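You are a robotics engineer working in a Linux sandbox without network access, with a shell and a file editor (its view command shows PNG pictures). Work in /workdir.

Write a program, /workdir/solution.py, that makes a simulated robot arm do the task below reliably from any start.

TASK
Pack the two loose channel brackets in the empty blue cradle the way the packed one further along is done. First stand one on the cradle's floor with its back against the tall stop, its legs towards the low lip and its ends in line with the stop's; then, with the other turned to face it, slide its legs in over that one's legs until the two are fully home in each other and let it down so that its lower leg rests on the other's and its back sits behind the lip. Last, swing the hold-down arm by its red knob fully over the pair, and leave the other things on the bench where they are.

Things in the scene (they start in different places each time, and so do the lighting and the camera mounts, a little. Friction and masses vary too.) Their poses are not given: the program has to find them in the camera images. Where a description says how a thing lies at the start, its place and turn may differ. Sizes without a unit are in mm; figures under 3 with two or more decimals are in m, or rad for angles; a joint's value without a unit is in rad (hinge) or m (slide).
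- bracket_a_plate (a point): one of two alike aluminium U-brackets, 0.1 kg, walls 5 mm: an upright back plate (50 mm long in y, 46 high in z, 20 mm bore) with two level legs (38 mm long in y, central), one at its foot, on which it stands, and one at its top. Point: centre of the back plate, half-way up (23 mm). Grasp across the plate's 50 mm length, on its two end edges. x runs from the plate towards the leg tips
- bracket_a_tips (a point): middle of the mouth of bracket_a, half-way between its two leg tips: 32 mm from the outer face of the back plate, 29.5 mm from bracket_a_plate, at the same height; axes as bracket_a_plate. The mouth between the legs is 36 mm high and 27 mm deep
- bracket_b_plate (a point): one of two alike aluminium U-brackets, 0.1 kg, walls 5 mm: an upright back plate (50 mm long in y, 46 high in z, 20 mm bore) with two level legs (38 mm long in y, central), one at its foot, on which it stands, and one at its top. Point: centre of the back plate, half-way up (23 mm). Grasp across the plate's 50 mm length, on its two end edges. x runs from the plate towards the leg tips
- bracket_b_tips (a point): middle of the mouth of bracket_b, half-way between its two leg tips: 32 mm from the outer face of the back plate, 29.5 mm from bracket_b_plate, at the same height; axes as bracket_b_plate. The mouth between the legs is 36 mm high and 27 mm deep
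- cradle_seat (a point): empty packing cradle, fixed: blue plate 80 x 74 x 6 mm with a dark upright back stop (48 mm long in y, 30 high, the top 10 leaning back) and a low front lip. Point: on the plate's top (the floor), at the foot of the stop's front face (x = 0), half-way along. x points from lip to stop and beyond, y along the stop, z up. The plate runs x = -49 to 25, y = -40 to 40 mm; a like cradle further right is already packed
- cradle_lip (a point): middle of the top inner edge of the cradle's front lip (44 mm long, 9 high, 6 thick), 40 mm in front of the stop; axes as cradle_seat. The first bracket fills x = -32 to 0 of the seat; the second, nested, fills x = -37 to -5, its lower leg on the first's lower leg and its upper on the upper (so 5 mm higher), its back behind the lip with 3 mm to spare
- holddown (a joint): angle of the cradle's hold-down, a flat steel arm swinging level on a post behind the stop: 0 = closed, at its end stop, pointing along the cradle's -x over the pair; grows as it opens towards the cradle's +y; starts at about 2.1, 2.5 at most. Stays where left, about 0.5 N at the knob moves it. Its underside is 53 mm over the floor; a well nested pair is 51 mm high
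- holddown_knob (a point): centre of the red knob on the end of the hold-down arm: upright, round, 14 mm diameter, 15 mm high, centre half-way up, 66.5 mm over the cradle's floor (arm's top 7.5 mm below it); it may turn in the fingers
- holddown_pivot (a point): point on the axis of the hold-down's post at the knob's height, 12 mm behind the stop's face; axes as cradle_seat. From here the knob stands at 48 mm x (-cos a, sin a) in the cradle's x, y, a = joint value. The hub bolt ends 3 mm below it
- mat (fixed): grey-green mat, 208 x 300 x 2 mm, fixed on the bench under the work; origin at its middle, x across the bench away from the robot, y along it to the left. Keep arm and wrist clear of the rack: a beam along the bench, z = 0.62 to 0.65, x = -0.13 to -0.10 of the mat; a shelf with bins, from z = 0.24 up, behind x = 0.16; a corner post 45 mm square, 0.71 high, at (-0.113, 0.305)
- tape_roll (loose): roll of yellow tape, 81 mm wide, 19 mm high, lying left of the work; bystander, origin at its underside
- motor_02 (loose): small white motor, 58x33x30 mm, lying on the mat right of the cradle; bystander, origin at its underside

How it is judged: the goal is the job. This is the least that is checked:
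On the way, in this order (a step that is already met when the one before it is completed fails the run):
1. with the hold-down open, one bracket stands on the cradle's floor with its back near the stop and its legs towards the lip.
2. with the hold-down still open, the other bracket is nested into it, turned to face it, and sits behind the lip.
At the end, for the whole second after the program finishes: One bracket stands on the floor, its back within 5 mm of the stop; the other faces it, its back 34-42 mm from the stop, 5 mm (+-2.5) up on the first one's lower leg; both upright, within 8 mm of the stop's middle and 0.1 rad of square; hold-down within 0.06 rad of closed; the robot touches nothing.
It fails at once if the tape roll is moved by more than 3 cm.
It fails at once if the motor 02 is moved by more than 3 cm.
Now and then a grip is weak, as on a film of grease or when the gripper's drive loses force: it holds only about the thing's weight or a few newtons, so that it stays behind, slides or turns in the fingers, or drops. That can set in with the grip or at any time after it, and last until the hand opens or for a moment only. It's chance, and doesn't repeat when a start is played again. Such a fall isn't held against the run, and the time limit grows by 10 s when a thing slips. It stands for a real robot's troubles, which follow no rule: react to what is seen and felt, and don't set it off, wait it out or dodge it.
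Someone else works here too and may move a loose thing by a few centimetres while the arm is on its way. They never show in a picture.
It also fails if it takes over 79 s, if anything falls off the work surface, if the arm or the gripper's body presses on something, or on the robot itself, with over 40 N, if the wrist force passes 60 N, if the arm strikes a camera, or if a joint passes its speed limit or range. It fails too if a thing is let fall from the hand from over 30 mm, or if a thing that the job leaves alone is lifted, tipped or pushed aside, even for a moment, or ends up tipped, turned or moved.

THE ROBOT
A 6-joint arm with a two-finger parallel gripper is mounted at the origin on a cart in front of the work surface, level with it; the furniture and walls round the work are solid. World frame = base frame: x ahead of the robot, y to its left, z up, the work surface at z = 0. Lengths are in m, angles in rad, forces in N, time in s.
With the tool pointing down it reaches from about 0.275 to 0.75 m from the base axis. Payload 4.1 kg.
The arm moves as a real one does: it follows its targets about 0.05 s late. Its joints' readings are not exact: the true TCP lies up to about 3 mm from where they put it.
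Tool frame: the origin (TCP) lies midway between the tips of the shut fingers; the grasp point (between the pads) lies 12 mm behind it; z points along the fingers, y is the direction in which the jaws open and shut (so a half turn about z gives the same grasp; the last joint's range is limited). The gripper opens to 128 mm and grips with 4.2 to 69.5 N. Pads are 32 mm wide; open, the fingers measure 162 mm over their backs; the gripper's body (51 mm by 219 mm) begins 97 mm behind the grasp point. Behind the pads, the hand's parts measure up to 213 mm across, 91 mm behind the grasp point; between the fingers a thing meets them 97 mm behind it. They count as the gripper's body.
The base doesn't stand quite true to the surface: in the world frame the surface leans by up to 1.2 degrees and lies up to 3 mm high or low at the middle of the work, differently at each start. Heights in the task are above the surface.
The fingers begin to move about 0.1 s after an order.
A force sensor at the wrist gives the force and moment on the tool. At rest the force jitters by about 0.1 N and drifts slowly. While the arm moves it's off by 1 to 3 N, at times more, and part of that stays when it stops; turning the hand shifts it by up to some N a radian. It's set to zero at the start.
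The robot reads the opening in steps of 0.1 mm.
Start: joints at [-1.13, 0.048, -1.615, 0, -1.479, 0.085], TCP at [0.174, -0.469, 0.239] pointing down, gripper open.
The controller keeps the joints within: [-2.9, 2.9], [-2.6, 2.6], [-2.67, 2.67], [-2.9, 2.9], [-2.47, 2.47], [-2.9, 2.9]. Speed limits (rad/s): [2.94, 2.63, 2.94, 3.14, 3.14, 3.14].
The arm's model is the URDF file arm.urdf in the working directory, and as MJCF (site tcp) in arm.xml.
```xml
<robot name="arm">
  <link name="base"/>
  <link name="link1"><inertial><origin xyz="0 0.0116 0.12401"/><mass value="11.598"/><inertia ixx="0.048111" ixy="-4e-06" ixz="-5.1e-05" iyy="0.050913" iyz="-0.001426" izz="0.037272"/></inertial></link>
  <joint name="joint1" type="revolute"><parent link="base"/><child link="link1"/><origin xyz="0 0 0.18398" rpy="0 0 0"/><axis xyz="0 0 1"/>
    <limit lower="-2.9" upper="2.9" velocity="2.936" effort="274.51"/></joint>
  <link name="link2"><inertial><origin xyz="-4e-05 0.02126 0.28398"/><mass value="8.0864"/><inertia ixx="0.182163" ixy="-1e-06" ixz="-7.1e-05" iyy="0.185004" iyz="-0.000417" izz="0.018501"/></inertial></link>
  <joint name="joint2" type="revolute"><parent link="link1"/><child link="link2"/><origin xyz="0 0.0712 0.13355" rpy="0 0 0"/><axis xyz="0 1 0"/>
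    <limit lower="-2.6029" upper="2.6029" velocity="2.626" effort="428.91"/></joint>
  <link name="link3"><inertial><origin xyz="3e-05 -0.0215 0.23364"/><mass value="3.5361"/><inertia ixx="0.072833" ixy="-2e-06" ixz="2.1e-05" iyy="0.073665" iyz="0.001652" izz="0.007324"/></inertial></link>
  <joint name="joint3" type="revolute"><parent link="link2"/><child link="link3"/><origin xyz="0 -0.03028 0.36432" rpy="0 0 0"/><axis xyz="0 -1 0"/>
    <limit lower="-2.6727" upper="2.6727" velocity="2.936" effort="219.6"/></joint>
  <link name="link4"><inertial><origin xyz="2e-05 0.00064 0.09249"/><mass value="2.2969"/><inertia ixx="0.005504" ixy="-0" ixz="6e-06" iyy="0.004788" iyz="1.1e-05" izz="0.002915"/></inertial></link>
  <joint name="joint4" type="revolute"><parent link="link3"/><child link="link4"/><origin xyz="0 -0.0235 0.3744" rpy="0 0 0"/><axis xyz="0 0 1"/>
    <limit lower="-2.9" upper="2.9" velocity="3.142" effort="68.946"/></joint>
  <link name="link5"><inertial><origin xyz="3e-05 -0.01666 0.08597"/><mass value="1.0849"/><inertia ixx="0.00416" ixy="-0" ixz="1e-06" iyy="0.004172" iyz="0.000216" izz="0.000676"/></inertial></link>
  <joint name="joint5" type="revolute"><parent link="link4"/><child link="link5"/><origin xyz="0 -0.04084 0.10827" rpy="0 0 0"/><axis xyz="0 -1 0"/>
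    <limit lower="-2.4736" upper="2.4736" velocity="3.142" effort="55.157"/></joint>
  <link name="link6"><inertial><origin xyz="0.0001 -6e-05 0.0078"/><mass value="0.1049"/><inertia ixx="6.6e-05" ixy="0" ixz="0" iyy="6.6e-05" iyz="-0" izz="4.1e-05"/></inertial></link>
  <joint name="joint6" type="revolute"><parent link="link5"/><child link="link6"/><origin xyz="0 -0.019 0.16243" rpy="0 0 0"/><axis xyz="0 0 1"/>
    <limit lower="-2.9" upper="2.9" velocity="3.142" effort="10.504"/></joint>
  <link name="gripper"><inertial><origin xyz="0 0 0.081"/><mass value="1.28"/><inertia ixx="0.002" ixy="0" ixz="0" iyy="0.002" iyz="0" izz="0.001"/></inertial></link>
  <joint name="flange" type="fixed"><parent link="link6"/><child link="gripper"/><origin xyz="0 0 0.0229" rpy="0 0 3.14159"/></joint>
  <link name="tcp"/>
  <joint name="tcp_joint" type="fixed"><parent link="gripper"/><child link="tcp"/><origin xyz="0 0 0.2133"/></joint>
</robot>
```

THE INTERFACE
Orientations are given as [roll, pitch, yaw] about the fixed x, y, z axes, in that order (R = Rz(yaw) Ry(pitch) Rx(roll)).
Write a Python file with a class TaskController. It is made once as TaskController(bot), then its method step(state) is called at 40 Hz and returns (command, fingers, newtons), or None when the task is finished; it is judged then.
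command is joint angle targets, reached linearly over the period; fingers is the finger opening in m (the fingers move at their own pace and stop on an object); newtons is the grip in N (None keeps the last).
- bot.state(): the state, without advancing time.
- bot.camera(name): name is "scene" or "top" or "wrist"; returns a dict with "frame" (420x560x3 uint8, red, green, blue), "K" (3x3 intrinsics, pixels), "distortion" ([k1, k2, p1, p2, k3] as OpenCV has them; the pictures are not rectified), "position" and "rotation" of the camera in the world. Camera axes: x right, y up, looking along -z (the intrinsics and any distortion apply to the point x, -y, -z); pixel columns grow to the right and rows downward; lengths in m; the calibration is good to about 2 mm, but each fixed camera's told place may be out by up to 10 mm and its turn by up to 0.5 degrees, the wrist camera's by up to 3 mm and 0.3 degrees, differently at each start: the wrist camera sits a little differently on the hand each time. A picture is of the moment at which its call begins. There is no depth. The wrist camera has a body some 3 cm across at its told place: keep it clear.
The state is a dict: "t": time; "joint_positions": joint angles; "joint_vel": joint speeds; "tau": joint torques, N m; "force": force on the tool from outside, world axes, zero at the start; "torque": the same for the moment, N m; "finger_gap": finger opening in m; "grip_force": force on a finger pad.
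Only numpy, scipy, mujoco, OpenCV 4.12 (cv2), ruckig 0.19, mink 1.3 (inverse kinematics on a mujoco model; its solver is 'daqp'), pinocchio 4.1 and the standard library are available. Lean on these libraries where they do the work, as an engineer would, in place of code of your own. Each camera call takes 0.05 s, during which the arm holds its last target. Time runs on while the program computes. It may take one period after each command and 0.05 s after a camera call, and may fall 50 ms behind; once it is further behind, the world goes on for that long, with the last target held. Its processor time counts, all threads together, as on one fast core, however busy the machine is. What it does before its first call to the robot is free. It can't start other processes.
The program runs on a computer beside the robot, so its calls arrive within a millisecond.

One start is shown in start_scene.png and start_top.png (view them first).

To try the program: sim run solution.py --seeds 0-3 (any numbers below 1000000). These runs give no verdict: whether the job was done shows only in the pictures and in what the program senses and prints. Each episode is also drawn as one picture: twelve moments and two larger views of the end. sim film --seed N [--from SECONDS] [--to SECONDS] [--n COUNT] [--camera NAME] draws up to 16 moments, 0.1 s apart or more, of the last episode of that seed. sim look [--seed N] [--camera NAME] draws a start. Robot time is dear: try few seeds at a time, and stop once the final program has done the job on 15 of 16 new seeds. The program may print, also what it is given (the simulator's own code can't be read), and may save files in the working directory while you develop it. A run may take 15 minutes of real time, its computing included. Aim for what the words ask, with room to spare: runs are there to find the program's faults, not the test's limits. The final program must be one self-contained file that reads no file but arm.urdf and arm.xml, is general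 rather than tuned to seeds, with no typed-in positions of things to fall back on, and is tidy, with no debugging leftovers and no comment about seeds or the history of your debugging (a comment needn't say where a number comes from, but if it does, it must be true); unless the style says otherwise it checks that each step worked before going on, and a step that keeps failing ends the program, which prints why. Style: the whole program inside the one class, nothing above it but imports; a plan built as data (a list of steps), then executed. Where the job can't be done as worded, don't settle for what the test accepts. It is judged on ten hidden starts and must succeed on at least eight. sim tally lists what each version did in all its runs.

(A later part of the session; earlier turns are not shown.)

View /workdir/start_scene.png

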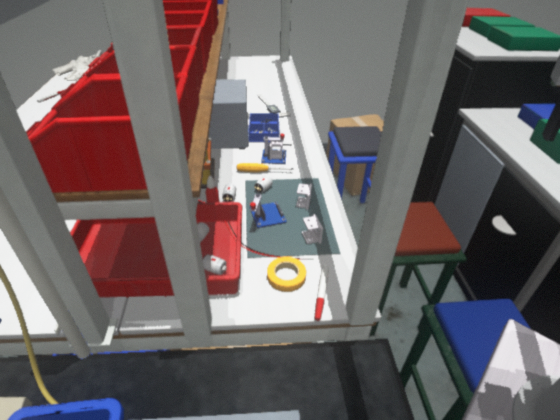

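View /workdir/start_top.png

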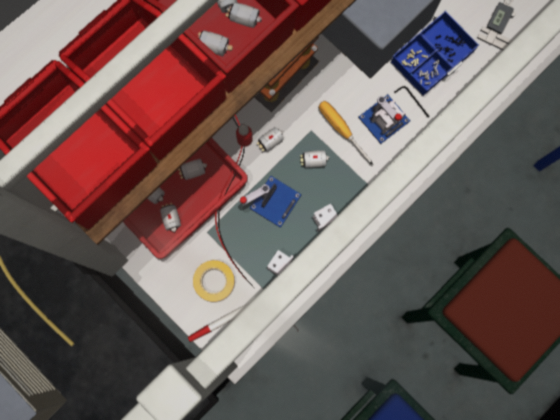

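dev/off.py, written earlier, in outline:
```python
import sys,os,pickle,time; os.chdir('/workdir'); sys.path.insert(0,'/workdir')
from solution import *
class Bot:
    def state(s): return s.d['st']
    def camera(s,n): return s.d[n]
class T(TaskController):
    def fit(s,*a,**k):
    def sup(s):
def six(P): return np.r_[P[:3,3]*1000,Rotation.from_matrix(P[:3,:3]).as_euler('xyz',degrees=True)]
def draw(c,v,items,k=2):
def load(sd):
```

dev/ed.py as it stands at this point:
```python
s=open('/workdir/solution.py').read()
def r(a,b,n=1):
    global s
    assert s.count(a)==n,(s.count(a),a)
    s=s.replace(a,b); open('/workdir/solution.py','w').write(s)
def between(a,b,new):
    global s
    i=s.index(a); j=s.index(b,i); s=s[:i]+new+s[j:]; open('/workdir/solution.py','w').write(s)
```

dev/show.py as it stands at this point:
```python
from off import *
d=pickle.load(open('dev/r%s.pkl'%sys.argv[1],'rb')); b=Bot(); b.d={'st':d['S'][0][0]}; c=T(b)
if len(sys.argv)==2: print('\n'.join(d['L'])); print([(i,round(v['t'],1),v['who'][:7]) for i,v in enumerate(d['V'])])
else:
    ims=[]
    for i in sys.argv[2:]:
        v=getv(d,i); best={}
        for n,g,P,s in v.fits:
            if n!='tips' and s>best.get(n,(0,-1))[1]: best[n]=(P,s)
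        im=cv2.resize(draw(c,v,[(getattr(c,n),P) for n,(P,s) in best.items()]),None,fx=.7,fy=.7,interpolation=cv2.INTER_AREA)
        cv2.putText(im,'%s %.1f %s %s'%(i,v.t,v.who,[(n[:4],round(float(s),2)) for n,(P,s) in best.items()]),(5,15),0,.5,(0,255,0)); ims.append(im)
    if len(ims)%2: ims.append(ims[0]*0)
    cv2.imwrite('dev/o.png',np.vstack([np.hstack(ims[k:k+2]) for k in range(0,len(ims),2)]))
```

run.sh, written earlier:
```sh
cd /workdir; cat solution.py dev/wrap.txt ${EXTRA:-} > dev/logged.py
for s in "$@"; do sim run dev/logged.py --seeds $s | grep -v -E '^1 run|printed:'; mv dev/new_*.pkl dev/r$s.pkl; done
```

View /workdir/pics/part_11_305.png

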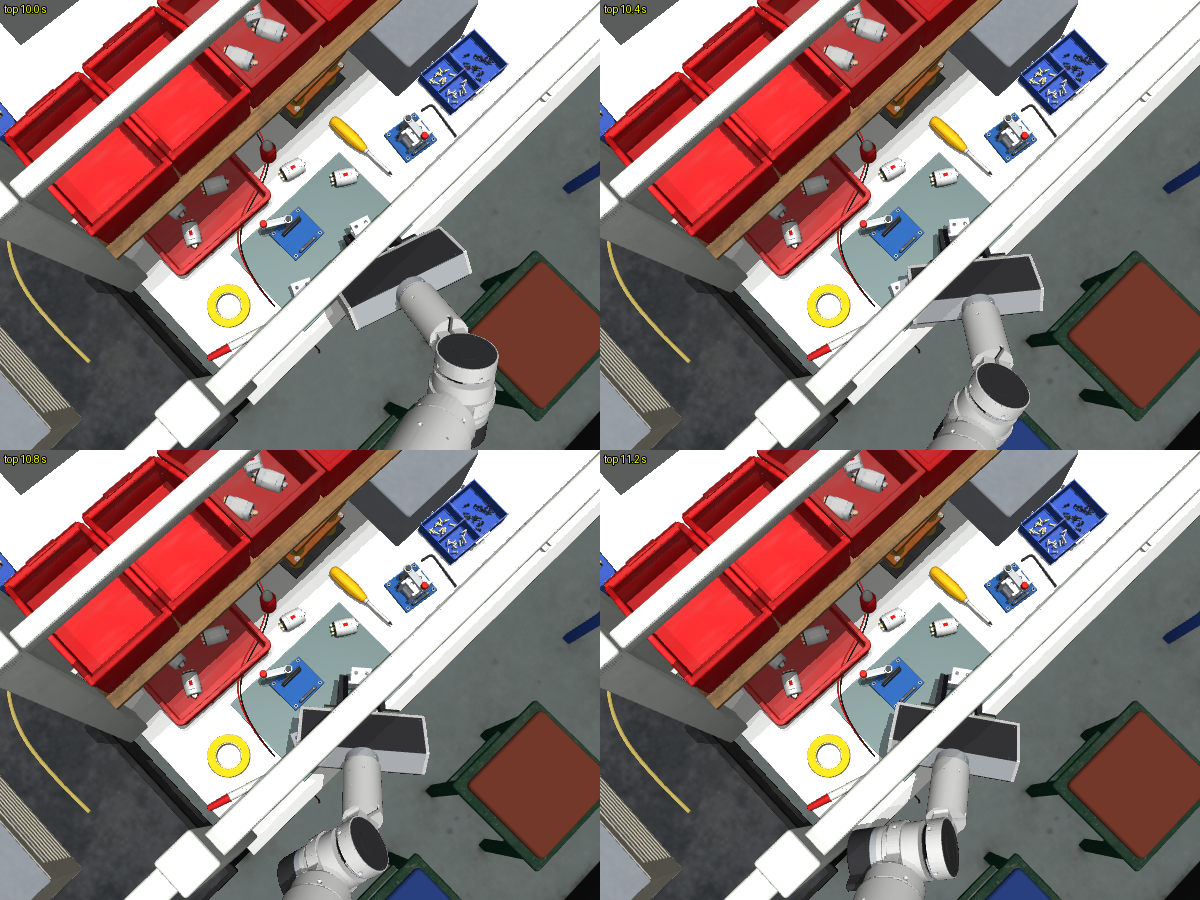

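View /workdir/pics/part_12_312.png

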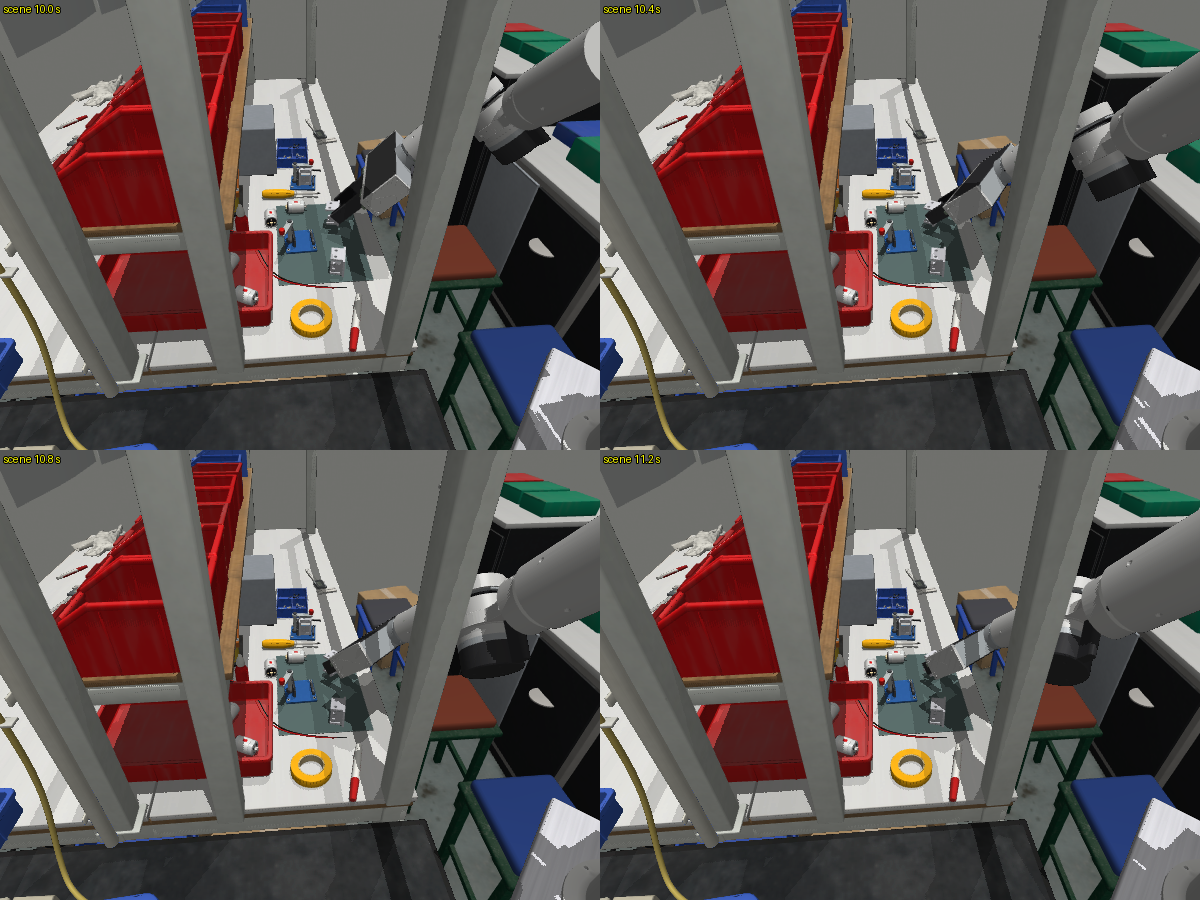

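```bash
cd /workdir && cat > dev/x.txt <<'E'
    def follow(s,path,*a,**k):
        if s.in_hand is not None and len(path)>40:
            yield from _Base.follow(s,path[:int(.45*len(path))])
            for f in (.45,.62):
                yield from _Base.follow(s,s.profile(s.joints,path[int(f*len(path))],[1]*6,[1]*6),50); yield from s.wait(.5)
                for n in ('top','scene'): s.look(n); s.V[-1].q=s.state['joint_positions']; s.V[-1].path=path; s.V[-1].rack=s.rack
            raise RuntimeError('stop')
        yield from _Base.follow(s,path,*a,**k)
E
EXTRA=dev/x.txt bash dev/run.sh 305 312 2>&1 | grep -v -E 'File|yield|\^' | tail -30
```

```text
seed 305: ran (14.42 s, 0.97 s of it while the program computed)
  peaks (forces smoothed over 0.04 s; joint_speed as a share of its limit): {'wrist_N': 5.04, 'joint_speed': 0.59}
    4.4 s, go to the bench: done
    5.2 s, find the brackets: done
    Traceback (most recent call last):
    RuntimeError: stop
seed 305 drawn, picture: /workdir/pics/film_69_305.png
seed 312: ran (14.52 s, 1.04 s of it while the program computed)
  peaks (forces smoothed over 0.04 s; joint_speed as a share of its limit): {'wrist_N': 5.91, 'joint_speed': 0.6}
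    4.4 s, go to the bench: done
    5.2 s, find the brackets: done
    Traceback (most recent call last):
    RuntimeError: stop
seed 312 drawn, picture: /workdir/pics/film_70_312.png
```

```bash
cd /workdir/dev && cat > l4.py <<'E'
from off import *
np.set_printoptions(precision=3)
ims=[]
rings=eval(sys.argv[1])
for sd in (305,312):
    d,c=load(sd); c.mat=d['mat']
    for i in (-2,-1,-3):
        v=getv(d,i); c.arm.update(np.array(v.q)); L=inv(c.mat)@c.arm.get_transform_frame_to_world('link4','body').as_matrix()
        k=4; im=cv2.resize(v.rgb.astype('u1'),None,fx=k,fy=k,interpolation=cv2.INTER_CUBIC)[...,::-1].copy()
        a=np.linspace(0,6.283,60)
        for (y,r),col in zip(rings,((0,0,255),(0,255,0),(255,128,0),(0,255,255))):
            p=c.project(v,c.apply(L,np.c_[r*np.sin(a),0*a+y,.108+r*np.cos(a)]))
            cv2.polylines(im,[np.rint((p+.5)*k).astype('i4')],True,col)
        u=(c.project(v,c.apply(L,[(0,0,.108)]))[0]*k).astype(int); im=np.pad(im,((320,320),(320,320),(0,0)))
        ims.append(im[u[1]:u[1]+640,u[0]:u[0]+640])
    print(sd,np.array(v.q),len(v.path),c.coordinates(c.hand(v.path[0])),c.coordinates(c.hand(v.path[-1])),v.path[-1])
cv2.imwrite('dev/o.png',np.vstack([np.hstack(ims[:3]),np.hstack(ims[3:])]))
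E
python l4.py "[(.075,.052),(.04,.052),(-.065,.046)]"
```

```text
305 [-0.659  0.334 -2.037 -2.036  0.613  1.334] 51 [-0.053 -0.061  0.048 -0.242  0.698 -0.   ] [-0.047 -0.051  0.047 -0.935  0.695 -0.002] [-0.443  0.2   -2.208 -1.888  0.198  1.671]
312 [-0.619  0.305 -2.059 -2.033  0.567  1.363] 52 [-0.049 -0.049  0.048 -0.222  0.698 -0.   ] [-0.047 -0.036  0.047 -0.937  0.701 -0.001] [-0.4    0.183 -2.223 -1.895  0.148  1.708]
```

View /workdir/dev/o.png

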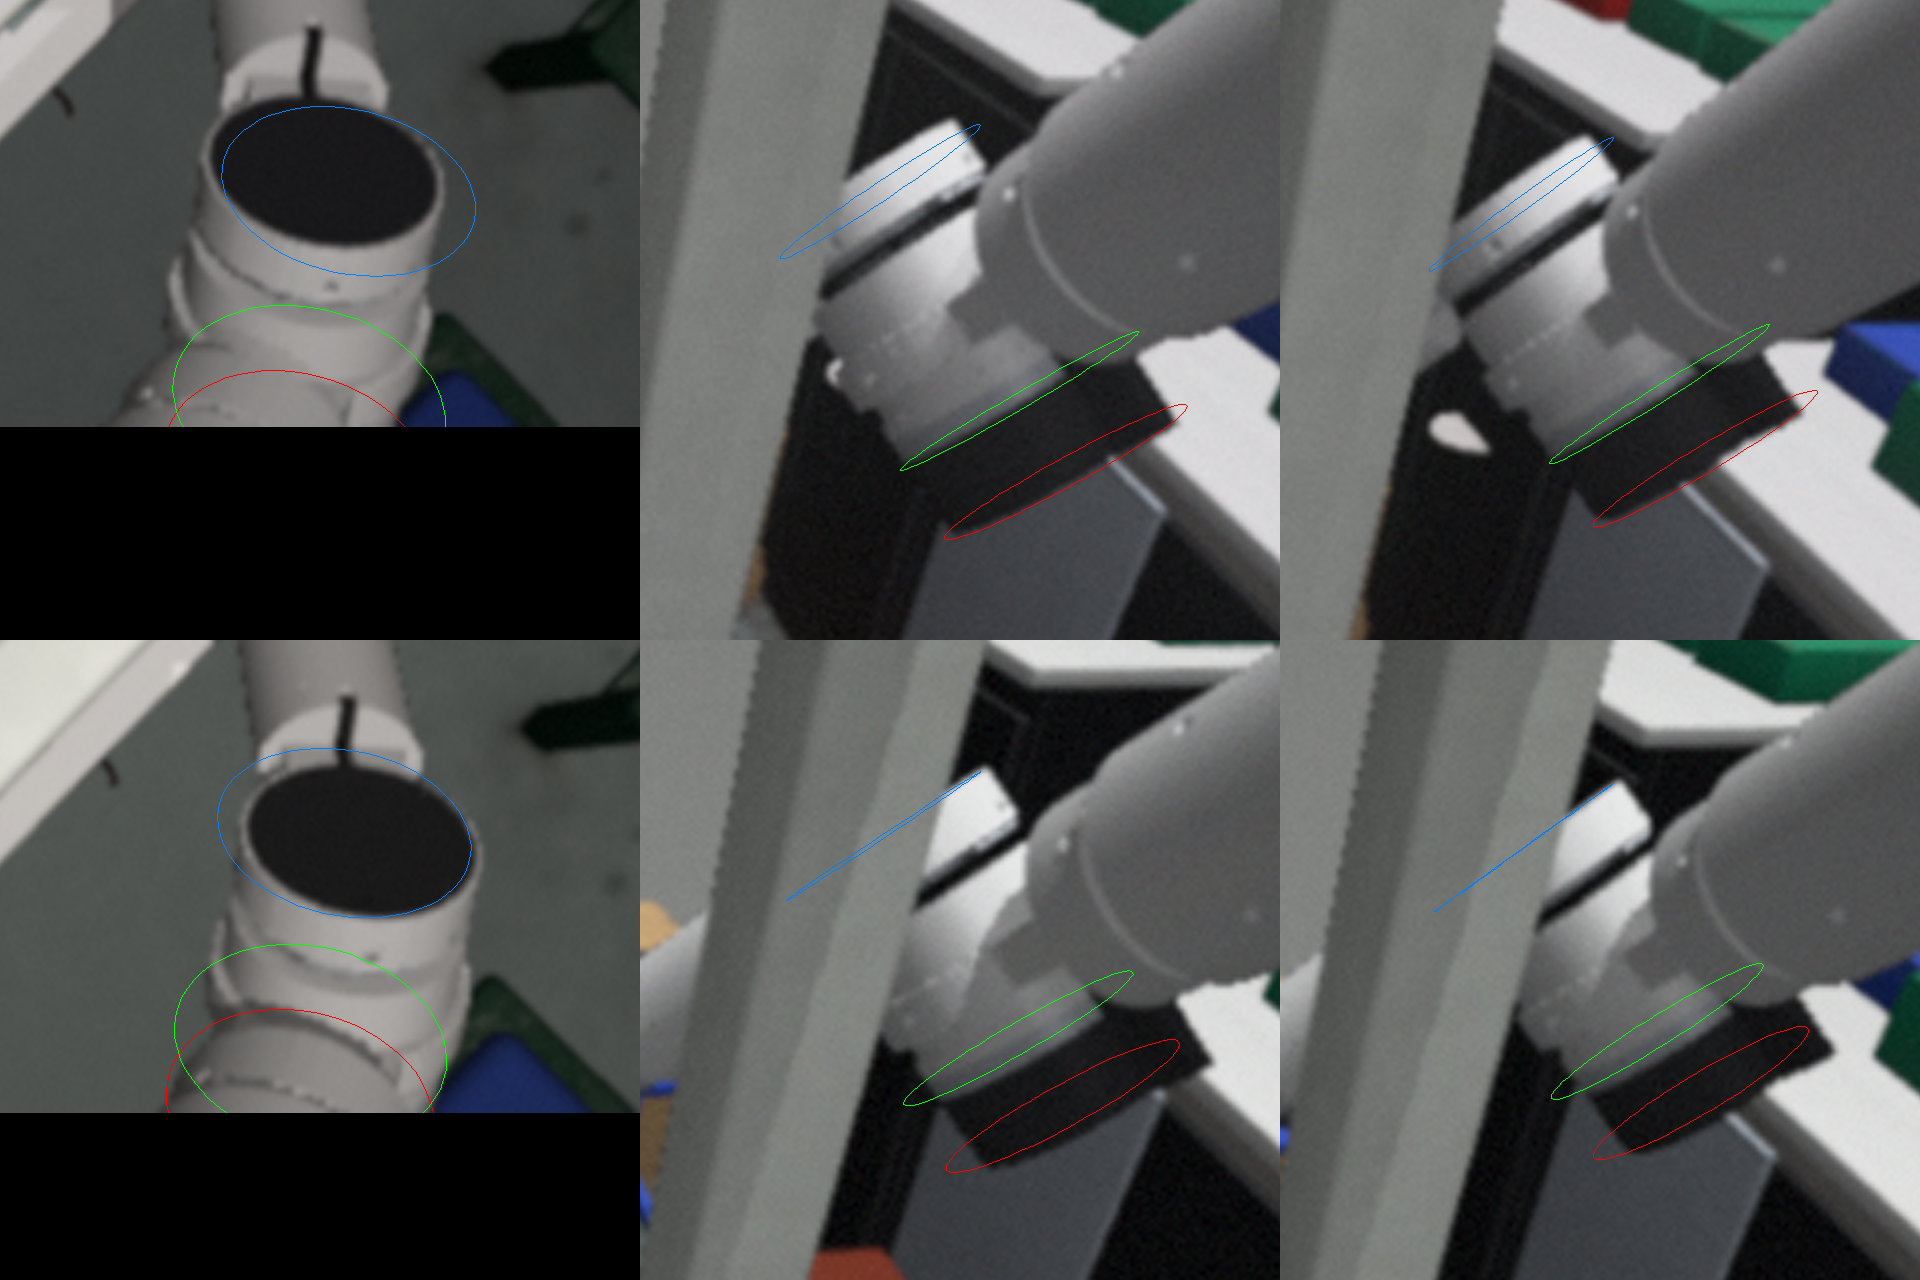

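```bash
cd /workdir/dev && python - <<'E'
from ed import *
r('''        rim = [(0.06 * np.sin(a), 0.109, 0.364 + 0.06 * np.cos(a)) for a in np.linspace(0, 2 * np.pi, 13)]
        capsules += [("link2", a + b, 0.006) for a, b in zip(rim, rim[1:])]     # end of the elbow's motor
''','''        for body, y, z, radius in (("link2", 0.109, 0.364, 0.06), ("link4", 0.075, 0.108, 0.05)):
            rim = [(radius * np.sin(a), y, z + radius * np.cos(a)) for a in np.linspace(0, 2 * np.pi, 13)]
            capsules += [(body, a + b, 0.006) for a, b in zip(rim, rim[1:])]    # flat end of a motor
''')
E
cat > l5.py <<'E'
from off import *
for sd in (305,312):
    d,c=load(sd); c.mat=d['mat']; v=getv(d,-1); c.rack=v.rack
    print(sd,np.array([c.rack_distance(q) for q in v.path[-20:]])*1000, [ (round(v['t'],2),v['who']) for v in d['V'][-7:-3]])
for sd in (101,102,103,104,105,206):
    d,c=load(sd); c.mat=d['mat']; l=[x for x in d['L'] if 'survey' in x][0]
    rk=eval(l[l.rindex('['):]); c.rack=c.pose(rk[0]/1e3,rk[1]/1e3)
    D=[c.rack_distance(np.array(s[0]['joint_positions'])) for s in d['S']]; i=np.argmin(D); print(sd,rk,D[i]*1000,d['S'][i][0]['t'])
E
python l5.py
```

```text
305 [117.4 113.3 109.4 105.7 102.3  99.3  96.5  94.1  92.1  90.3  88.8  87.7  86.8  86.1  85.6  85.3  85.1  85.   85.   85. ] [(7.01, 'relocate'), (8.21, 'relocate'), (9.48, 'measure_grip'), (11.13, 'follow')]
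312 [112.2 108.  104.1 100.6  97.4  94.5  92.   89.8  87.9  86.3  85.   83.9  83.1  82.6  82.2  81.9  81.7  81.6  81.6  81.6] [(7.08, 'relocate'), (8.28, 'relocate'), (9.56, 'measure_grip'), (11.23, 'follow')]
101 [21.3, 0.4, -1.8, 1.1, 0.4, -0.2] 16.98669754893755 28.45
102 [36.7, -1.6, -1.0, -0.1, 0.3, 0.4] 31.476426182558587 17.75
103 [28.6, -7.2, -0.5, 0.4, 0.2, -0.2] 7.702301317343301 9.1417
104 [27.2, 11.4, -2.0, -0.4, 0.1, 0.7] 24.60380393606399 28.2833
105 [44.0, -1.4, -6.0, -0.1, -0.3, -0.1] 35.86063143781876 35.75
206 [39.0, 8.8, 0.0, 0.0, 0.0, 0.0] 25.85996750054934 31.3167
```

```bash
cd /workdir/dev && cat > l6.py <<'E'
from off import *
np.set_printoptions(precision=3)
for sd in (305,312):
    d,c=load(sd); c.mat=d['mat']; v=getv(d,-1); c.rack=v.rack; print('\n'.join(d['L']))
    for q in v.path[::4]: print(q,c.coordinates(c.hand(q)),round(c.rack_distance(q),3))
E
python l6.py; cd ..; sim tally | tail -8
```

View /workdir/pics/film_60_305.png

```text
5.16 survey [[-41.9, -64.1, -0.0, 0.0, -0.0, -13.9], [-46.1, 97.8, 0.0, 0.0, -0.0, -24.2]] 2.09 post [0.378 0.031 0.002] [21.5, 3.0, 0.0, 0.0, 0.0, 0.0]
7.01 reloc [-0.1, 0.3, 0.0, 0.0, -0.0, 0.0] 1.0
8.21 reloc [-0.0, 0.1, 0.0, 0.0, -0.0, -0.0] 0.98
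8.56 shut 0.049468 40.0 [-0.3  1.   5.2]
9.48 grip [0.1, -0.2, 0.2, 0.0, -0.1, 0.0] 1.0
[-0.742  0.479 -1.83  -2.195  0.869  1.209] [-0.053 -0.061  0.048 -0.242  0.698 -0.   ] 0.068
[-0.741  0.476 -1.834 -2.193  0.865  1.211] [-0.053 -0.061  0.048 -0.246  0.698 -0.   ] 0.068
[-0.737  0.465 -1.85  -2.182  0.848  1.218] [-0.053 -0.061  0.048 -0.265  0.698 -0.   ] 0.068
[-0.727  0.441 -1.885 -2.158  0.809  1.236] [-0.053 -0.06   0.048 -0.309  0.698 -0.   ] 0.069
[-0.709  0.405 -1.938 -2.119  0.747  1.266] [-0.052 -0.059  0.048 -0.377  0.698 -0.   ] 0.073
[-0.679  0.358 -2.003 -2.066  0.663  1.308] [-0.051 -0.058  0.048 -0.469  0.697 -0.001] 0.083
[-0.636  0.309 -2.07  -2.005  0.562  1.363] [-0.05  -0.056  0.047 -0.575  0.697 -0.001] 0.099
[-0.585  0.267 -2.126 -1.946  0.456  1.427] [-0.049 -0.055  0.047 -0.682  0.696 -0.001] 0.12
[-0.532  0.235 -2.167 -1.902  0.357  1.497] [-0.048 -0.053  0.047 -0.779  0.696 -0.001] 0.113
[-0.489  0.216 -2.191 -1.88   0.281  1.565] [-0.048 -0.052  0.047 -0.853  0.696 -0.002] 0.099
[-0.461  0.205 -2.203 -1.878  0.23   1.623] [-0.047 -0.051  0.047 -0.903  0.696 -0.002] 0.09
[-0.447  0.201 -2.207 -1.884  0.205  1.66 ] [-0.047 -0.051  0.047 -0.928  0.695 -0.002] 0.086
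[-0.443  0.2   -2.208 -1.887  0.198  1.67 ] [-0.047 -0.051  0.047 -0.935  0.695 -0.002] 0.085
5.23 survey [[-37.5, -51.8, 0.0, -0.1, 0.0, -12.8], [-29.0, 110.3, 0.0, 0.0, 0.1, -11.5]] 2.03 post [0.38  0.032 0.002] [11.7, 11.2, 0.0, 0.0, 0.0, 0.0]
7.08 reloc [-0.6, 0.5, 0.0, 0.1, 0.1, 0.0] 0.97
8.28 reloc [-0.3, 0.1, 0.0, 0.0, 0.0, -0.0] 0.99
8.63 shut 0.049468 40.0 [-2.4  0.3  5.4]
9.56 grip [-0.0, -0.3, 0.4, -0.0, 0.0, 0.1] 0.99
[-0.711  0.46  -1.837 -2.207  0.847  1.231] [-0.049 -0.049  0.048 -0.222  0.698 -0.   ] 0.075
[-0.71   0.458 -1.84  -2.205  0.843  1.232] [-0.049 -0.049  0.048 -0.226  0.698 -0.   ] 0.075
[-0.706  0.447 -1.856 -2.194  0.826  1.24 ] [-0.049 -0.048  0.048 -0.245  0.698 -0.   ] 0.076
[-0.697  0.423 -1.891 -2.17   0.788  1.257] [-0.049 -0.047  0.048 -0.288  0.698 -0.   ] 0.077
[-0.679  0.387 -1.943 -2.132  0.727  1.284] [-0.049 -0.046  0.048 -0.355  0.699 -0.   ] 0.082
[-0.65   0.342 -2.009 -2.079  0.642  1.325] [-0.048 -0.045  0.048 -0.446  0.699 -0.   ] 0.092
[-0.607  0.293 -2.076 -2.016  0.54   1.377] [-0.048 -0.043  0.047 -0.552  0.7   -0.   ] 0.108
[-0.555  0.251 -2.135 -1.954  0.431  1.439] [-0.048 -0.041  0.047 -0.661  0.7   -0.001] 0.128
[-0.5    0.219 -2.177 -1.903  0.328  1.507] [-0.047 -0.039  0.047 -0.761  0.701 -0.001] 0.112
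[-0.454  0.199 -2.203 -1.876  0.245  1.575] [-0.047 -0.038  0.047 -0.841  0.701 -0.001] 0.097
[-0.422  0.189 -2.216 -1.874  0.188  1.639] [-0.047 -0.037  0.047 -0.896  0.701 -0.001] 0.088
[-0.405  0.185 -2.221 -1.886  0.158  1.687] [-0.047 -0.036  0.047 -0.926  0.701 -0.001] 0.083
[-0.4    0.183 -2.223 -1.894  0.148  1.706] [-0.047 -0.036  0.047 -0.936  0.701 -0.001] 0.082
version 14, dev/logged.py: 6 runs, on seeds 100-105; peak wrist force 11 N, highest fall 0 mm, largest shift of a thing to be left alone 0 mm
version 15, solution.py: 8 runs, on seeds 200-207; peak wrist force 14 N, highest fall 0 mm, largest shift of a thing to be left alone 0 mm
version 16, dev/logged.py: 1 runs, on seeds 200; peak wrist force 3 N, highest fall 0 mm, largest shift of a thing to be left alone 0 mm
version 17, dev/logged.py: 1 runs, on seeds 1; peak wrist force 1 N, highest fall 0 mm, largest shift of a thing to be left alone 0 mm
version 18, dev/logged.py: 3 runs, on seeds 100,200,206; peak wrist force 15 N, highest fall 0 mm, largest shift of a thing to be left alone 0 mm
version 19, solution.py: 16 runs, on seeds 300-315; peak wrist force 12 N, highest fall 0 mm, largest shift of a thing to be left alone 0 mm
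version 20, dev/logged.py: 2 runs, on seeds 305,312; peak wrist force 6 N, highest fall 0 mm, largest shift of a thing to be left alone 0 mm
The program as it stands hasn't run.
```

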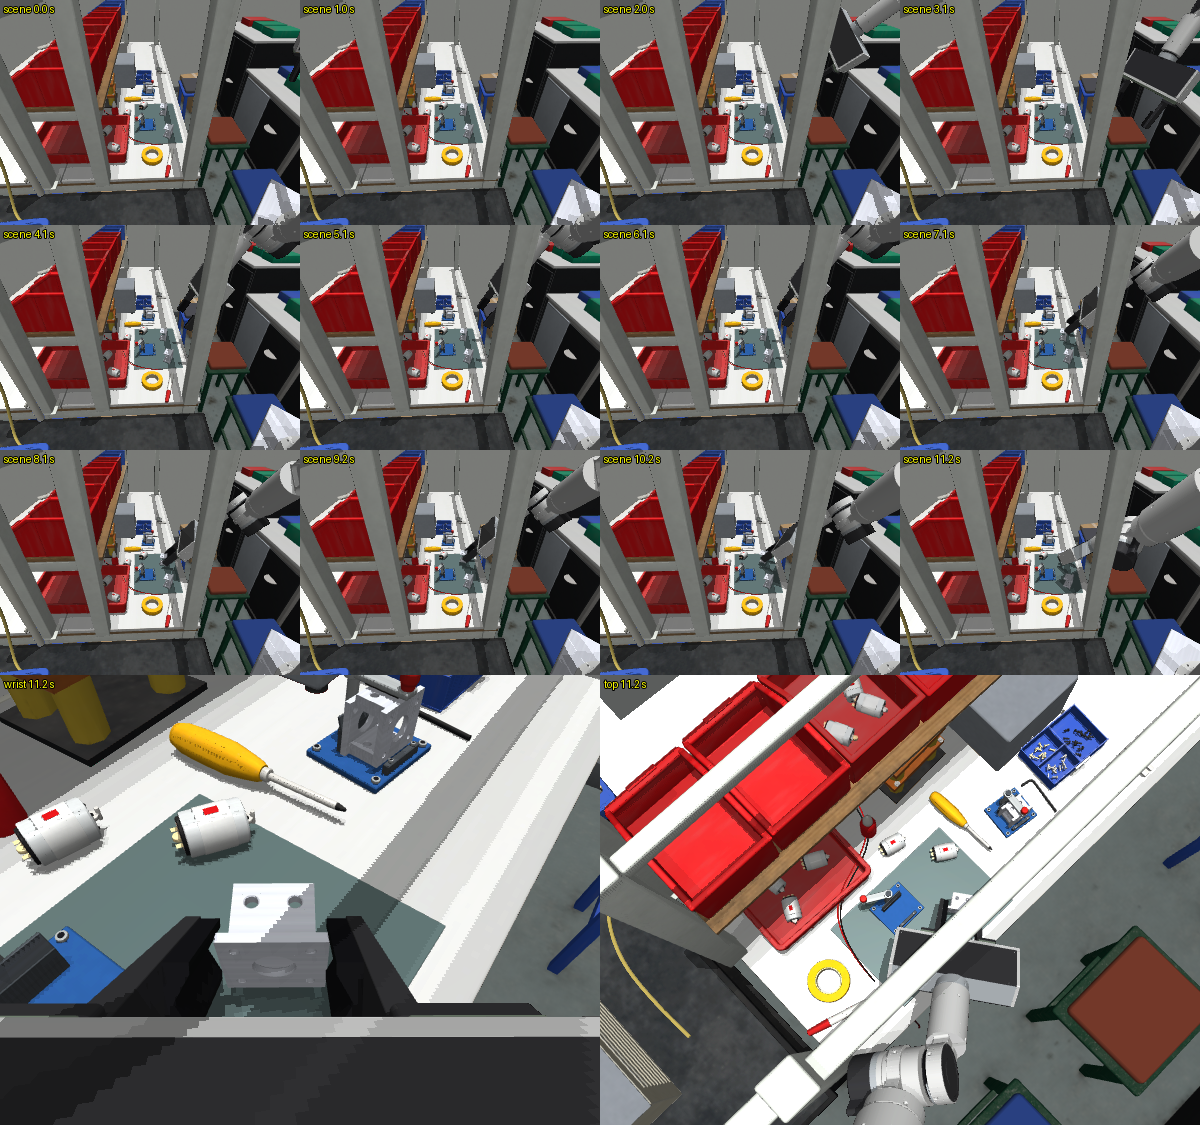

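```bash
cd /workdir/dev && cat > l6.py <<'E'
from off import *
np.set_printoptions(precision=2)
for sd in (305,312):
    d,c=load(sd); c.mat=d['mat']; v=getv(d,-1); c.rack=v.rack; c.joints=v.path[0]; e=c.coordinates(c.hand(v.path[-1]))
    for hd in (-.935,-.785):
      print(sd,hd)
      for dx in (-.03,-.015,0,.015):
        row=[]
        for dy in (-.03,-.015,0,.015,.03,.045):
            try: p=c.line_to(c.hand_pose(e[0]+dx,e[1]+dy,e[2],hd,e[4]),.15); row.append('q4 %.2f q5 %.2f d%4.0f n%d'%(p[-1][3],p[-1][4],1000*min(map(c.rack_distance,p)),len(p)))
            except c.Fault: row.append('-'*26)
        print(' | '.join(row))
E
python l6.py
```

```text
305 -0.935
q4 -1.91 q5 0.26 d  68 n51 | q4 -1.88 q5 0.25 d  68 n51 | q4 -1.85 q5 0.24 d  68 n51 | q4 -1.83 q5 0.23 d  68 n51 | q4 -1.81 q5 0.22 d  68 n51 | q4 -1.79 q5 0.21 d  68 n51
q4 -1.92 q5 0.24 d  68 n51 | q4 -1.89 q5 0.23 d  68 n51 | q4 -1.86 q5 0.22 d  68 n51 | q4 -1.84 q5 0.21 d  68 n51 | q4 -1.82 q5 0.20 d  68 n51 | q4 -1.80 q5 0.19 d  68 n51
q4 -1.95 q5 0.22 d  68 n51 | q4 -1.92 q5 0.21 d  68 n51 | q4 -1.89 q5 0.20 d  68 n51 | q4 -1.86 q5 0.19 d  68 n51 | q4 -1.83 q5 0.18 d  68 n51 | q4 -1.81 q5 0.16 d  68 n51
q4 -1.98 q5 0.21 d  68 n51 | q4 -1.95 q5 0.20 d  68 n51 | q4 -1.92 q5 0.18 d  68 n51 | q4 -1.89 q5 0.17 d  68 n51 | q4 -1.86 q5 0.16 d  68 n51 | q4 -1.84 q5 0.15 d  58 n51
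305 -0.785
q4 -1.94 q5 0.41 d  68 n47 | q4 -1.92 q5 0.40 d  68 n47 | q4 -1.90 q5 0.39 d  68 n47 | q4 -1.88 q5 0.38 d  68 n47 | q4 -1.86 q5 0.37 d  68 n47 | q4 -1.85 q5 0.37 d  68 n47
q4 -1.94 q5 0.39 d  68 n47 | q4 -1.92 q5 0.38 d  68 n47 | q4 -1.90 q5 0.37 d  68 n47 | q4 -1.88 q5 0.36 d  68 n47 | q4 -1.86 q5 0.35 d  68 n47 | q4 -1.84 q5 0.34 d  68 n47
q4 -1.95 q5 0.37 d  68 n47 | q4 -1.92 q5 0.36 d  68 n47 | q4 -1.90 q5 0.35 d  68 n47 | q4 -1.88 q5 0.34 d  68 n47 | q4 -1.86 q5 0.33 d  68 n47 | q4 -1.84 q5 0.32 d  68 n47
q4 -1.96 q5 0.35 d  68 n47 | q4 -1.93 q5 0.34 d  68 n47 | q4 -1.90 q5 0.33 d  68 n47 | q4 -1.88 q5 0.32 d  68 n47 | q4 -1.86 q5 0.31 d  68 n47 | q4 -1.84 q5 0.30 d  68 n47
312 -0.935
q4 -1.90 q5 0.21 d  75 n52 | q4 -1.86 q5 0.20 d  75 n52 | q4 -1.83 q5 0.19 d  75 n52 | q4 -1.81 q5 0.17 d  75 n52 | q4 -1.78 q5 0.16 d  75 n52 | q4 -1.77 q5 0.15 d  75 n52
q4 -1.92 q5 0.19 d  75 n52 | q4 -1.89 q5 0.18 d  75 n52 | q4 -1.86 q5 0.17 d  75 n52 | q4 -1.83 q5 0.15 d  75 n52 | q4 -1.80 q5 0.14 d  75 n52 | q4 -1.78 q5 0.13 d  68 n52
q4 -1.96 q5 0.18 d  75 n52 | q4 -1.93 q5 0.16 d  75 n52 | q4 -1.89 q5 0.15 d  75 n52 | q4 -1.86 q5 0.14 d  75 n52 | q4 -1.83 q5 0.12 d  67 n52 | q4 -1.81 q5 0.11 d  57 n52
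q4 -2.01 q5 0.17 d  75 n52 | q4 -1.98 q5 0.15 d  75 n52 | q4 -1.94 q5 0.14 d  73 n52 | q4 -1.91 q5 0.12 d  70 n52 | q4 -1.88 q5 0.11 d  58 n52 | q4 -1.86 q5 0.09 d  47 n52
312 -0.785
q4 -1.92 q5 0.36 d  75 n47 | q4 -1.90 q5 0.35 d  75 n47 | q4 -1.88 q5 0.34 d  75 n47 | q4 -1.86 q5 0.33 d  75 n47 | q4 -1.84 q5 0.32 d  75 n47 | q4 -1.83 q5 0.31 d  75 n47
q4 -1.93 q5 0.34 d  75 n47 | q4 -1.90 q5 0.33 d  75 n47 | q4 -1.88 q5 0.32 d  75 n47 | q4 -1.86 q5 0.31 d  75 n47 | q4 -1.84 q5 0.30 d  75 n47 | q4 -1.82 q5 0.29 d  75 n47
q4 -1.94 q5 0.32 d  75 n47 | q4 -1.91 q5 0.31 d  75 n47 | q4 -1.88 q5 0.30 d  75 n47 | q4 -1.86 q5 0.29 d  75 n47 | q4 -1.84 q5 0.28 d  75 n47 | q4 -1.82 q5 0.27 d  75 n47
q4 -1.95 q5 0.31 d  75 n47 | q4 -1.92 q5 0.29 d  75 n47 | q4 -1.89 q5 0.28 d  75 n47 | q4 -1.87 q5 0.27 d  75 n47 | q4 -1.84 q5 0.26 d  75 n47 | q4 -1.82 q5 0.25 d  75 n47
```

```bash
cd /workdir/dev && cat > l6.py <<'E'
from off import *
np.set_printoptions(precision=2)
for sd in (305,312):
    d,c=load(sd); c.mat=d['mat']; v=getv(d,-1); c.rack=v.rack; c.joints=v.path[0]; e=c.coordinates(c.hand(v.path[-1]))
    for dy in (0,-.045):
      print(sd,dy)
      for ln in (.5,.6,.7,.73,.76,.8,.85):
        row=[]
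        for hd in (-.935,-.785,-.635,-.485):
            try: p=c.line_to(c.hand_pose(e[0],e[1]+dy,e[2],hd,ln),.15); row.append('q4 %.2f q5 %.2f d%4.0f n%d'%(p[-1][3],p[-1][4],1000*min(map(c.rack_distance,p)),len(p)))
            except c.Fault: row.append('-'*26)
        print(ln,' | '.join(row))
E
python l6.py; cd ..; sim film --help | head -20; ls -t | head
```

```text
305 0
0.5 q4 -2.79 q5 0.49 d  68 n58 | q4 -2.64 q5 0.54 d  68 n47 | q4 -2.56 q5 0.62 d  68 n41 | q4 -2.52 q5 0.71 d  67 n35
0.6 q4 -2.51 q5 0.33 d  68 n51 | q4 -2.34 q5 0.42 d  68 n47 | q4 -2.29 q5 0.54 d  68 n41 | q4 -2.29 q5 0.66 d  68 n35
0.7 q4 -1.84 q5 0.20 d  68 n51 | q4 -1.88 q5 0.35 d  68 n47 | q4 -1.95 q5 0.50 d  68 n41 | q4 -2.04 q5 0.64 d  68 n35
0.73 q4 -1.52 q5 0.17 d  68 n51 | q4 -1.71 q5 0.34 d  68 n47 | q4 -1.85 q5 0.50 d  68 n41 | q4 -1.97 q5 0.64 d  68 n35
0.76 q4 -1.20 q5 0.16 d  37 n51 | q4 -1.55 q5 0.34 d  68 n47 | q4 -1.75 q5 0.50 d  68 n41 | q4 -1.89 q5 0.65 d  68 n35
0.8 q4 -0.84 q5 0.17 d   7 n57 | q4 -1.35 q5 0.35 d  68 n47 | q4 -1.61 q5 0.52 d  68 n41 | q4 -1.80 q5 0.66 d  68 n35
0.85 q4 -0.57 q5 0.22 d  -3 n65 | q4 -1.14 q5 0.39 d  68 n47 | q4 -1.47 q5 0.54 d  68 n41 | q4 -1.69 q5 0.69 d  68 n35
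305 -0.045
0.5 q4 -2.79 q5 0.52 d  67 n57 | q4 -2.65 q5 0.57 d  67 n47 | q4 -2.58 q5 0.65 d  66 n41 | q4 -2.54 q5 0.75 d  54 n35
0.6 q4 -2.52 q5 0.36 d  68 n51 | q4 -2.38 q5 0.46 d  67 n47 | q4 -2.33 q5 0.57 d  66 n41 | q4 -2.33 q5 0.69 d  61 n35
0.7 q4 -1.94 q5 0.23 d  68 n51 | q4 -1.95 q5 0.38 d  68 n47 | q4 -2.01 q5 0.53 d  67 n41 | q4 -2.09 q5 0.67 d  64 n35
0.73 q4 -1.68 q5 0.21 d  68 n51 | q4 -1.80 q5 0.37 d  68 n47 | q4 -1.91 q5 0.52 d  68 n41 | q4 -2.02 q5 0.67 d  65 n35
0.76 q4 -1.40 q5 0.20 d  68 n51 | q4 -1.65 q5 0.37 d  68 n47 | q4 -1.81 q5 0.52 d  68 n41 | q4 -1.95 q5 0.67 d  65 n35
0.8 q4 -1.07 q5 0.20 d  45 n51 | q4 -1.46 q5 0.37 d  68 n47 | q4 -1.69 q5 0.53 d  68 n41 | q4 -1.86 q5 0.68 d  65 n35
0.85 q4 -0.77 q5 0.24 d  30 n60 | q4 -1.25 q5 0.40 d  68 n47 | q4 -1.54 q5 0.56 d  68 n41 | q4 -1.75 q5 0.71 d  64 n35
312 0
0.5 q4 -2.87 q5 0.48 d  75 n61 | q4 -2.71 q5 0.52 d  75 n47 | q4 -2.60 q5 0.59 d  75 n42 | q4 -2.55 q5 0.68 d  75 n36
0.6 q4 -2.63 q5 0.32 d  75 n52 | q4 -2.41 q5 0.39 d  75 n47 | q4 -2.33 q5 0.50 d  75 n42 | q4 -2.31 q5 0.62 d  75 n36
0.7 q4 -1.91 q5 0.15 d  75 n52 | q4 -1.89 q5 0.30 d  75 n47 | q4 -1.96 q5 0.45 d  75 n42 | q4 -2.04 q5 0.60 d  75 n36
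0.73 q4 -1.47 q5 0.11 d  59 n52 | q4 -1.70 q5 0.29 d  75 n47 | q4 -1.84 q5 0.45 d  75 n42 | q4 -1.96 q5 0.60 d  75 n36
0.76 q4 -0.98 q5 0.09 d   9 n52 | q4 -1.51 q5 0.29 d  75 n47 | q4 -1.73 q5 0.45 d  75 n42 | q4 -1.88 q5 0.61 d  75 n36
0.8 q4 -0.52 q5 0.10 d -11 n65 | q4 -1.28 q5 0.30 d  71 n47 | q4 -1.58 q5 0.47 d  75 n42 | q4 -1.78 q5 0.62 d  75 n36
0.85 q4 -0.28 q5 0.16 d  -8 n68 | q4 -1.04 q5 0.33 d  53 n47 | q4 -1.42 q5 0.50 d  75 n42 | q4 -1.66 q5 0.65 d  75 n36
312 -0.045
0.5 q4 -2.86 q5 0.51 d  75 n60 | q4 -2.71 q5 0.56 d  75 n47 | q4 -2.62 q5 0.63 d  74 n42 | q4 -2.57 q5 0.72 d  66 n36
0.6 q4 -2.62 q5 0.35 d  75 n52 | q4 -2.43 q5 0.43 d  75 n47 | q4 -2.36 q5 0.54 d  75 n42 | q4 -2.35 q5 0.66 d  73 n36
0.7 q4 -2.01 q5 0.19 d  75 n52 | q4 -1.97 q5 0.34 d  75 n47 | q4 -2.02 q5 0.48 d  75 n42 | q4 -2.09 q5 0.63 d  75 n36
0.73 q4 -1.68 q5 0.16 d  75 n52 | q4 -1.80 q5 0.32 d  75 n47 | q4 -1.91 q5 0.48 d  75 n42 | q4 -2.02 q5 0.63 d  75 n36
0.76 q4 -1.31 q5 0.14 d  53 n52 | q4 -1.63 q5 0.32 d  75 n47 | q4 -1.80 q5 0.48 d  75 n42 | q4 -1.94 q5 0.63 d  75 n36
0.8 q4 -0.88 q5 0.14 d  25 n57 | q4 -1.41 q5 0.32 d  75 n47 | q4 -1.66 q5 0.49 d  75 n42 | q4 -1.84 q5 0.64 d  75 n36
0.85 q4 -0.56 q5 0.19 d  18 n65 | q4 -1.18 q5 0.35 d  75 n47 | q4 -1.50 q5 0.51 d  75 n42 | q4 -1.72 q5 0.66 d  75 n36
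usage: sim film [-h] [--seed SEED] [--from START] [--to STOP] [--n N]
                [--camera CAMERA]

options:
  -h, --help       show this help message and exit
  --seed SEED
  --from START
  --to STOP
  --n N
  --camera CAMERA
dev
solution.py
pics
arm.urdf
arm.xml
start_scene.png
start_top.png
```

```bash
cd /workdir/dev && python - <<'E'
from ed import *
r('''        hand = self.hand_pose(0, 0, 0, heading, np.clip(lean, self.LEANS[-1], self.LEANS[0] + 0.15), roll)
''','''        # Heading far right, the hand is nearly in line with the forearm: more lean would unflip the wrist.
        most = self.LEANS[0] + np.interp(heading, (-0.95, -0.7), (0, 0.15))
        hand = self.hand_pose(0, 0, 0, heading, np.clip(lean, self.LEANS[-1], most), roll)
''')
r('''        lean = self.coordinates(self.hand())[4]
        best, best_room''','''        best, best_room''')
r('''            if room > best_room:
                room = min(room, self.grasp_room(place, side, lean, relief))
''','''            if room > best_room:
                lean = self.coordinates(self.holding(place))[4]
                room = min(room, self.grasp_room(place, side, lean, relief))
''')
E
cd ..; sim film --seed 315 --from 27 --to 50 --n 16 --camera wrist; cat dev/inj.txt
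```

```text
picture: /workdir/pics/part_13_315.png

    INJ={0:[],1:[0.9,0.2]}
    t_inj=None
    def present(s,which,short):
        k=s.INJ[which]
        if k and k[0]<0: s.t_inj=s.state['t']-k.pop(0)
        yield from super().present(which,short)
        if k and s.t_inj is None: s.t_inj=s.state['t']+k.pop(0)
    _step=step
    def step(s,st):
        r=s._step({**st})
        if r and s.t_inj and st['t']>s.t_inj:
            if s.held_gap is None: s.t_inj=None
            else:
                if st['t']<s.t_inj+.026: print('INJECT %.1f'%st['t'])
                return r[0],.0501,r[2]
        return r
```

View /workdir/pics/part_13_315.png

```bash
cd /workdir && bash dev/run.sh 315 && python dev/show.py 315
```

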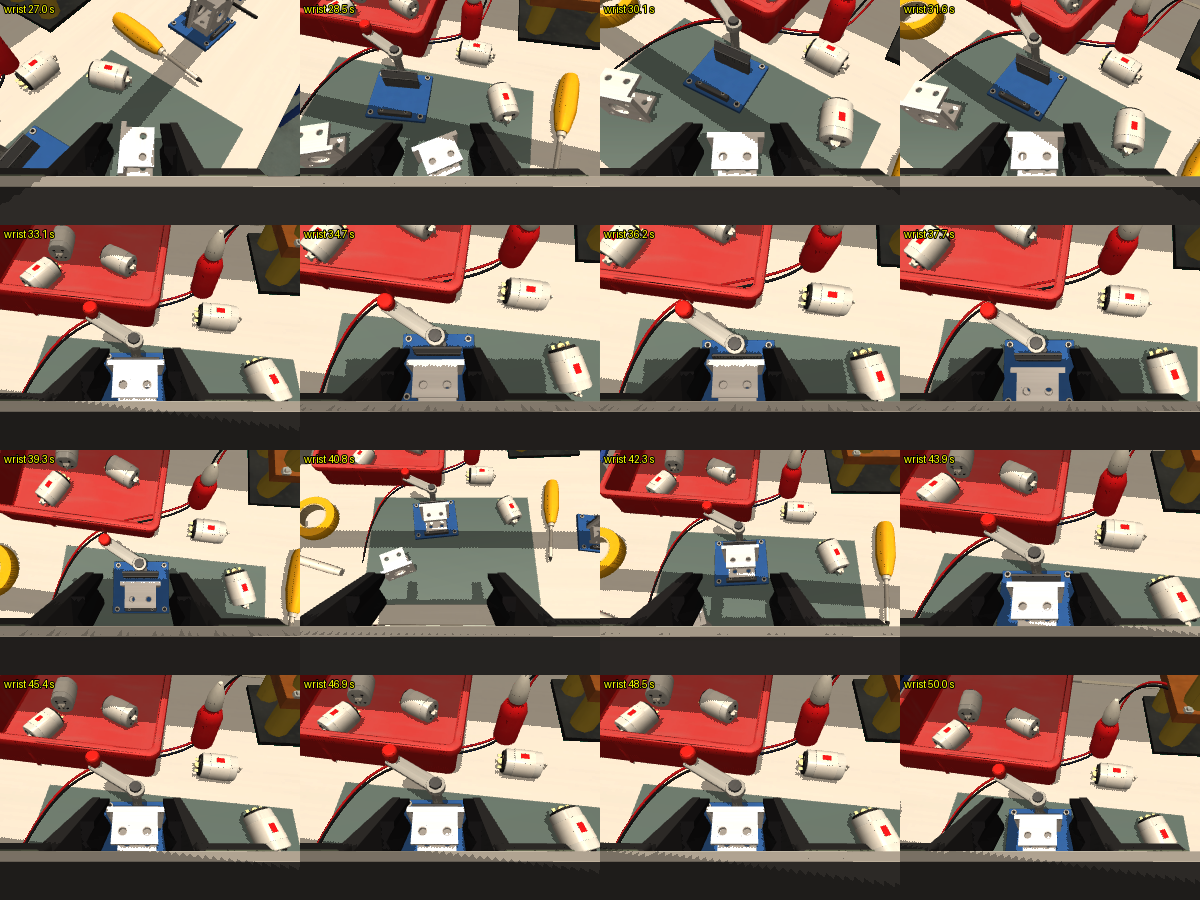

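```text
seed 315: ran (57.03 s, 1.28 s of it while the program computed)
  peaks (forces smoothed over 0.04 s; joint_speed as a share of its limit): {'wrist_N': 10.87, 'joint_speed': 0.6}
    4.4 s, go to the bench: done
    5.2 s, find the brackets: done
    33.0 s, seat the first bracket: a bracket is not where it was put
    36.0 s, find the brackets: done
    46.0 s, nest the second bracket: done
    55.4 s, close the hold-down: done
    packed: backs -0.5 and 36.7 mm from the stop, 0.0 and -0.4 mm off its middle, hold-down at -0.004 rad
seed 315 drawn, picture: /workdir/pics/film_71_315.png
5.19 survey [[-39.8, 91.3, 0.0, 0.0, 0.0, 22.0], [-31.2, -46.2, 0.0, 0.0, 0.0, 19.8]] 2.16 post [0.378 0.031 0.005] [23.1, 4.8, 0.0, 0.0, 0.0, 0.0]
6.87 reloc [0.6, 0.5, 0.0, 0.0, 0.0, 0.1] 0.99
8.07 reloc [-0.0, 0.0, 0.0, 0.0, 0.1, -0.1] 1.0
8.42 shut 0.049468 40.0 [-1.2  0.9  3.3]
9.34 grip [-0.2, -0.4, 0.7, 0.0, -0.0, 0.1] 0.98
11.24 grip [-0.1, -0.1, 0.3, 0.0, 0.0, 0.1] 0.98
12.87 touch [ 0  0 -1] went 2.6 peak 12.9 [-0.2  0.1  0. ]
15.89 reloc [0.5, 1.5, -1.4, 0.0, 0.0, 0.3] 0.96
17.12 reloc [0.1, 0.2, 0.0, 0.0, -0.0, -0.0] 0.95
17.47 shut 0.031736999999999994 40.0 [-1.   0.8  2.9]
18.39 grip [-0.2, 0.0, 0.3, 0.0, 0.9, 0.5] 0.93
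20.54 grip [-0.4, -0.1, 0.3, 0.0, 0.7, 0.3] 0.91
22.19 touch [ 0  0 -1] went 2.8 peak 10.8 [-0.2 -0.4  2.9]
25.19 reloc [-0.7, -0.1, -1.2, -0.0, 0.0, -1.1] 0.95
26.42 reloc [0.0, -0.0, 0.0, -0.0, 0.0, 0.1] 0.95
26.87 shut 0.049318999999999995 40.0 [-0.5  0.5  1.1]
27.79 grip [-0.4, 0.2, 0.4, -0.0, 0.7, -0.1] 0.96
29.07 grip [0.3, 0.0, 0.4, -0.0, -0.2, 0.0] 0.95
30.87 touch [ 1.  0. -0.] went 4.9 peak 4.5 [-1.7 -0.6  0.1]
31.69 touch [-0.  0. -1.] went 3.7 peak 10.2 [-2.8  0.6  0.2]
35.97 survey [[49.6, 30.1, 6.0, -0.1, -0.0, -173.8], [-39.8, 91.3, 0.0, 0.0, 0.1, 22.1]] 2.19 post [0.378 0.031 0.005] [23.1, 4.8, 0.0, 0.0, 0.0, 0.0]
37.49 reloc [-0.3, 0.2, 0.0, -0.0, 0.0, -0.1] 0.99
38.69 reloc [-0.0, 0.0, 0.0, 0.0, 0.1, 0.0] 0.99
39.04 shut 0.049468 40.0 [-1.8  0.8  5.4]
39.97 grip [-0.1, -0.4, 0.7, 0.0, -0.1, 0.1] 0.97
41.17 grip [-0.1, -0.0, 0.2, 0.0, -0.0, 0.0] 0.86
43.27 touch [ 1.  0. -0.] went 3.5 peak 4.7 [-1.3 -0.4  0.4]
44.67 touch [-0.  0. -1.] went 8.8 peak 6.7 [1.2 0.2 0.1]
45.99 inspect [[-15.4, -0.1, 0.1, -0.1, 0.0, -179.6], [-20.6, -0.2, 5.0, 0.0, 0.0, -0.1]] hd 2.162 [('c', 0.89), ('c', 0.9), ('c', 0.9), ('b', 0.98), ('b', 0.98), ('b', 0.91), ('b', 0.91)]
49.49 shut 0.013708 5.0 [0.3 2.9 2. ]
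53.39 touch [ 0. -1. -0.] went 5.1 peak 8.3 [-3.6  0.3  5.1]
55.42 inspect [[-15.5, 0.0, 0.2, -0.1, 0.0, -179.9], [-20.7, -0.4, 5.1, 0.0, -0.0, 0.0]] hd -0.004 [('c', 0.94), ('c', 0.95), ('c', 0.94), ('b', 0.99), ('b', 0.99), ('b', 0.91), ('b', 0.93)]
[(0, 0.0, 'approac'), (1, 2.7, 'approac'), (2, 4.4, 'approac'), (3, 4.4, 'approac'), (4, 4.4, 'approac'), (5, 5.2, 'survey'), (6, 6.9, 'relocat'), (7, 8.1, 'relocat'), (8, 9.3, 'measure'), (9, 11.2, 'measure'), (10, 15.9, 'relocat'), (11, 17.1, 'relocat'), (12, 18.4, 'measure'), (13, 20.5, 'measure'), (14, 25.2, 'relocat'), (15, 26.4, 'relocat'), (16, 27.8, 'measure'), (17, 29.1, 'measure'), (18, 33.0, 'inspect'), (19, 36.0, 'survey'), (20, 37.5, 'relocat'), (21, 38.7, 'relocat'), (22, 40.0, 'measure'), (23, 41.2, 'measure'), (24, 46.0, 'inspect'), (25, 46.9, 'swing_h'), (26, 55.4, 'inspect')]
```

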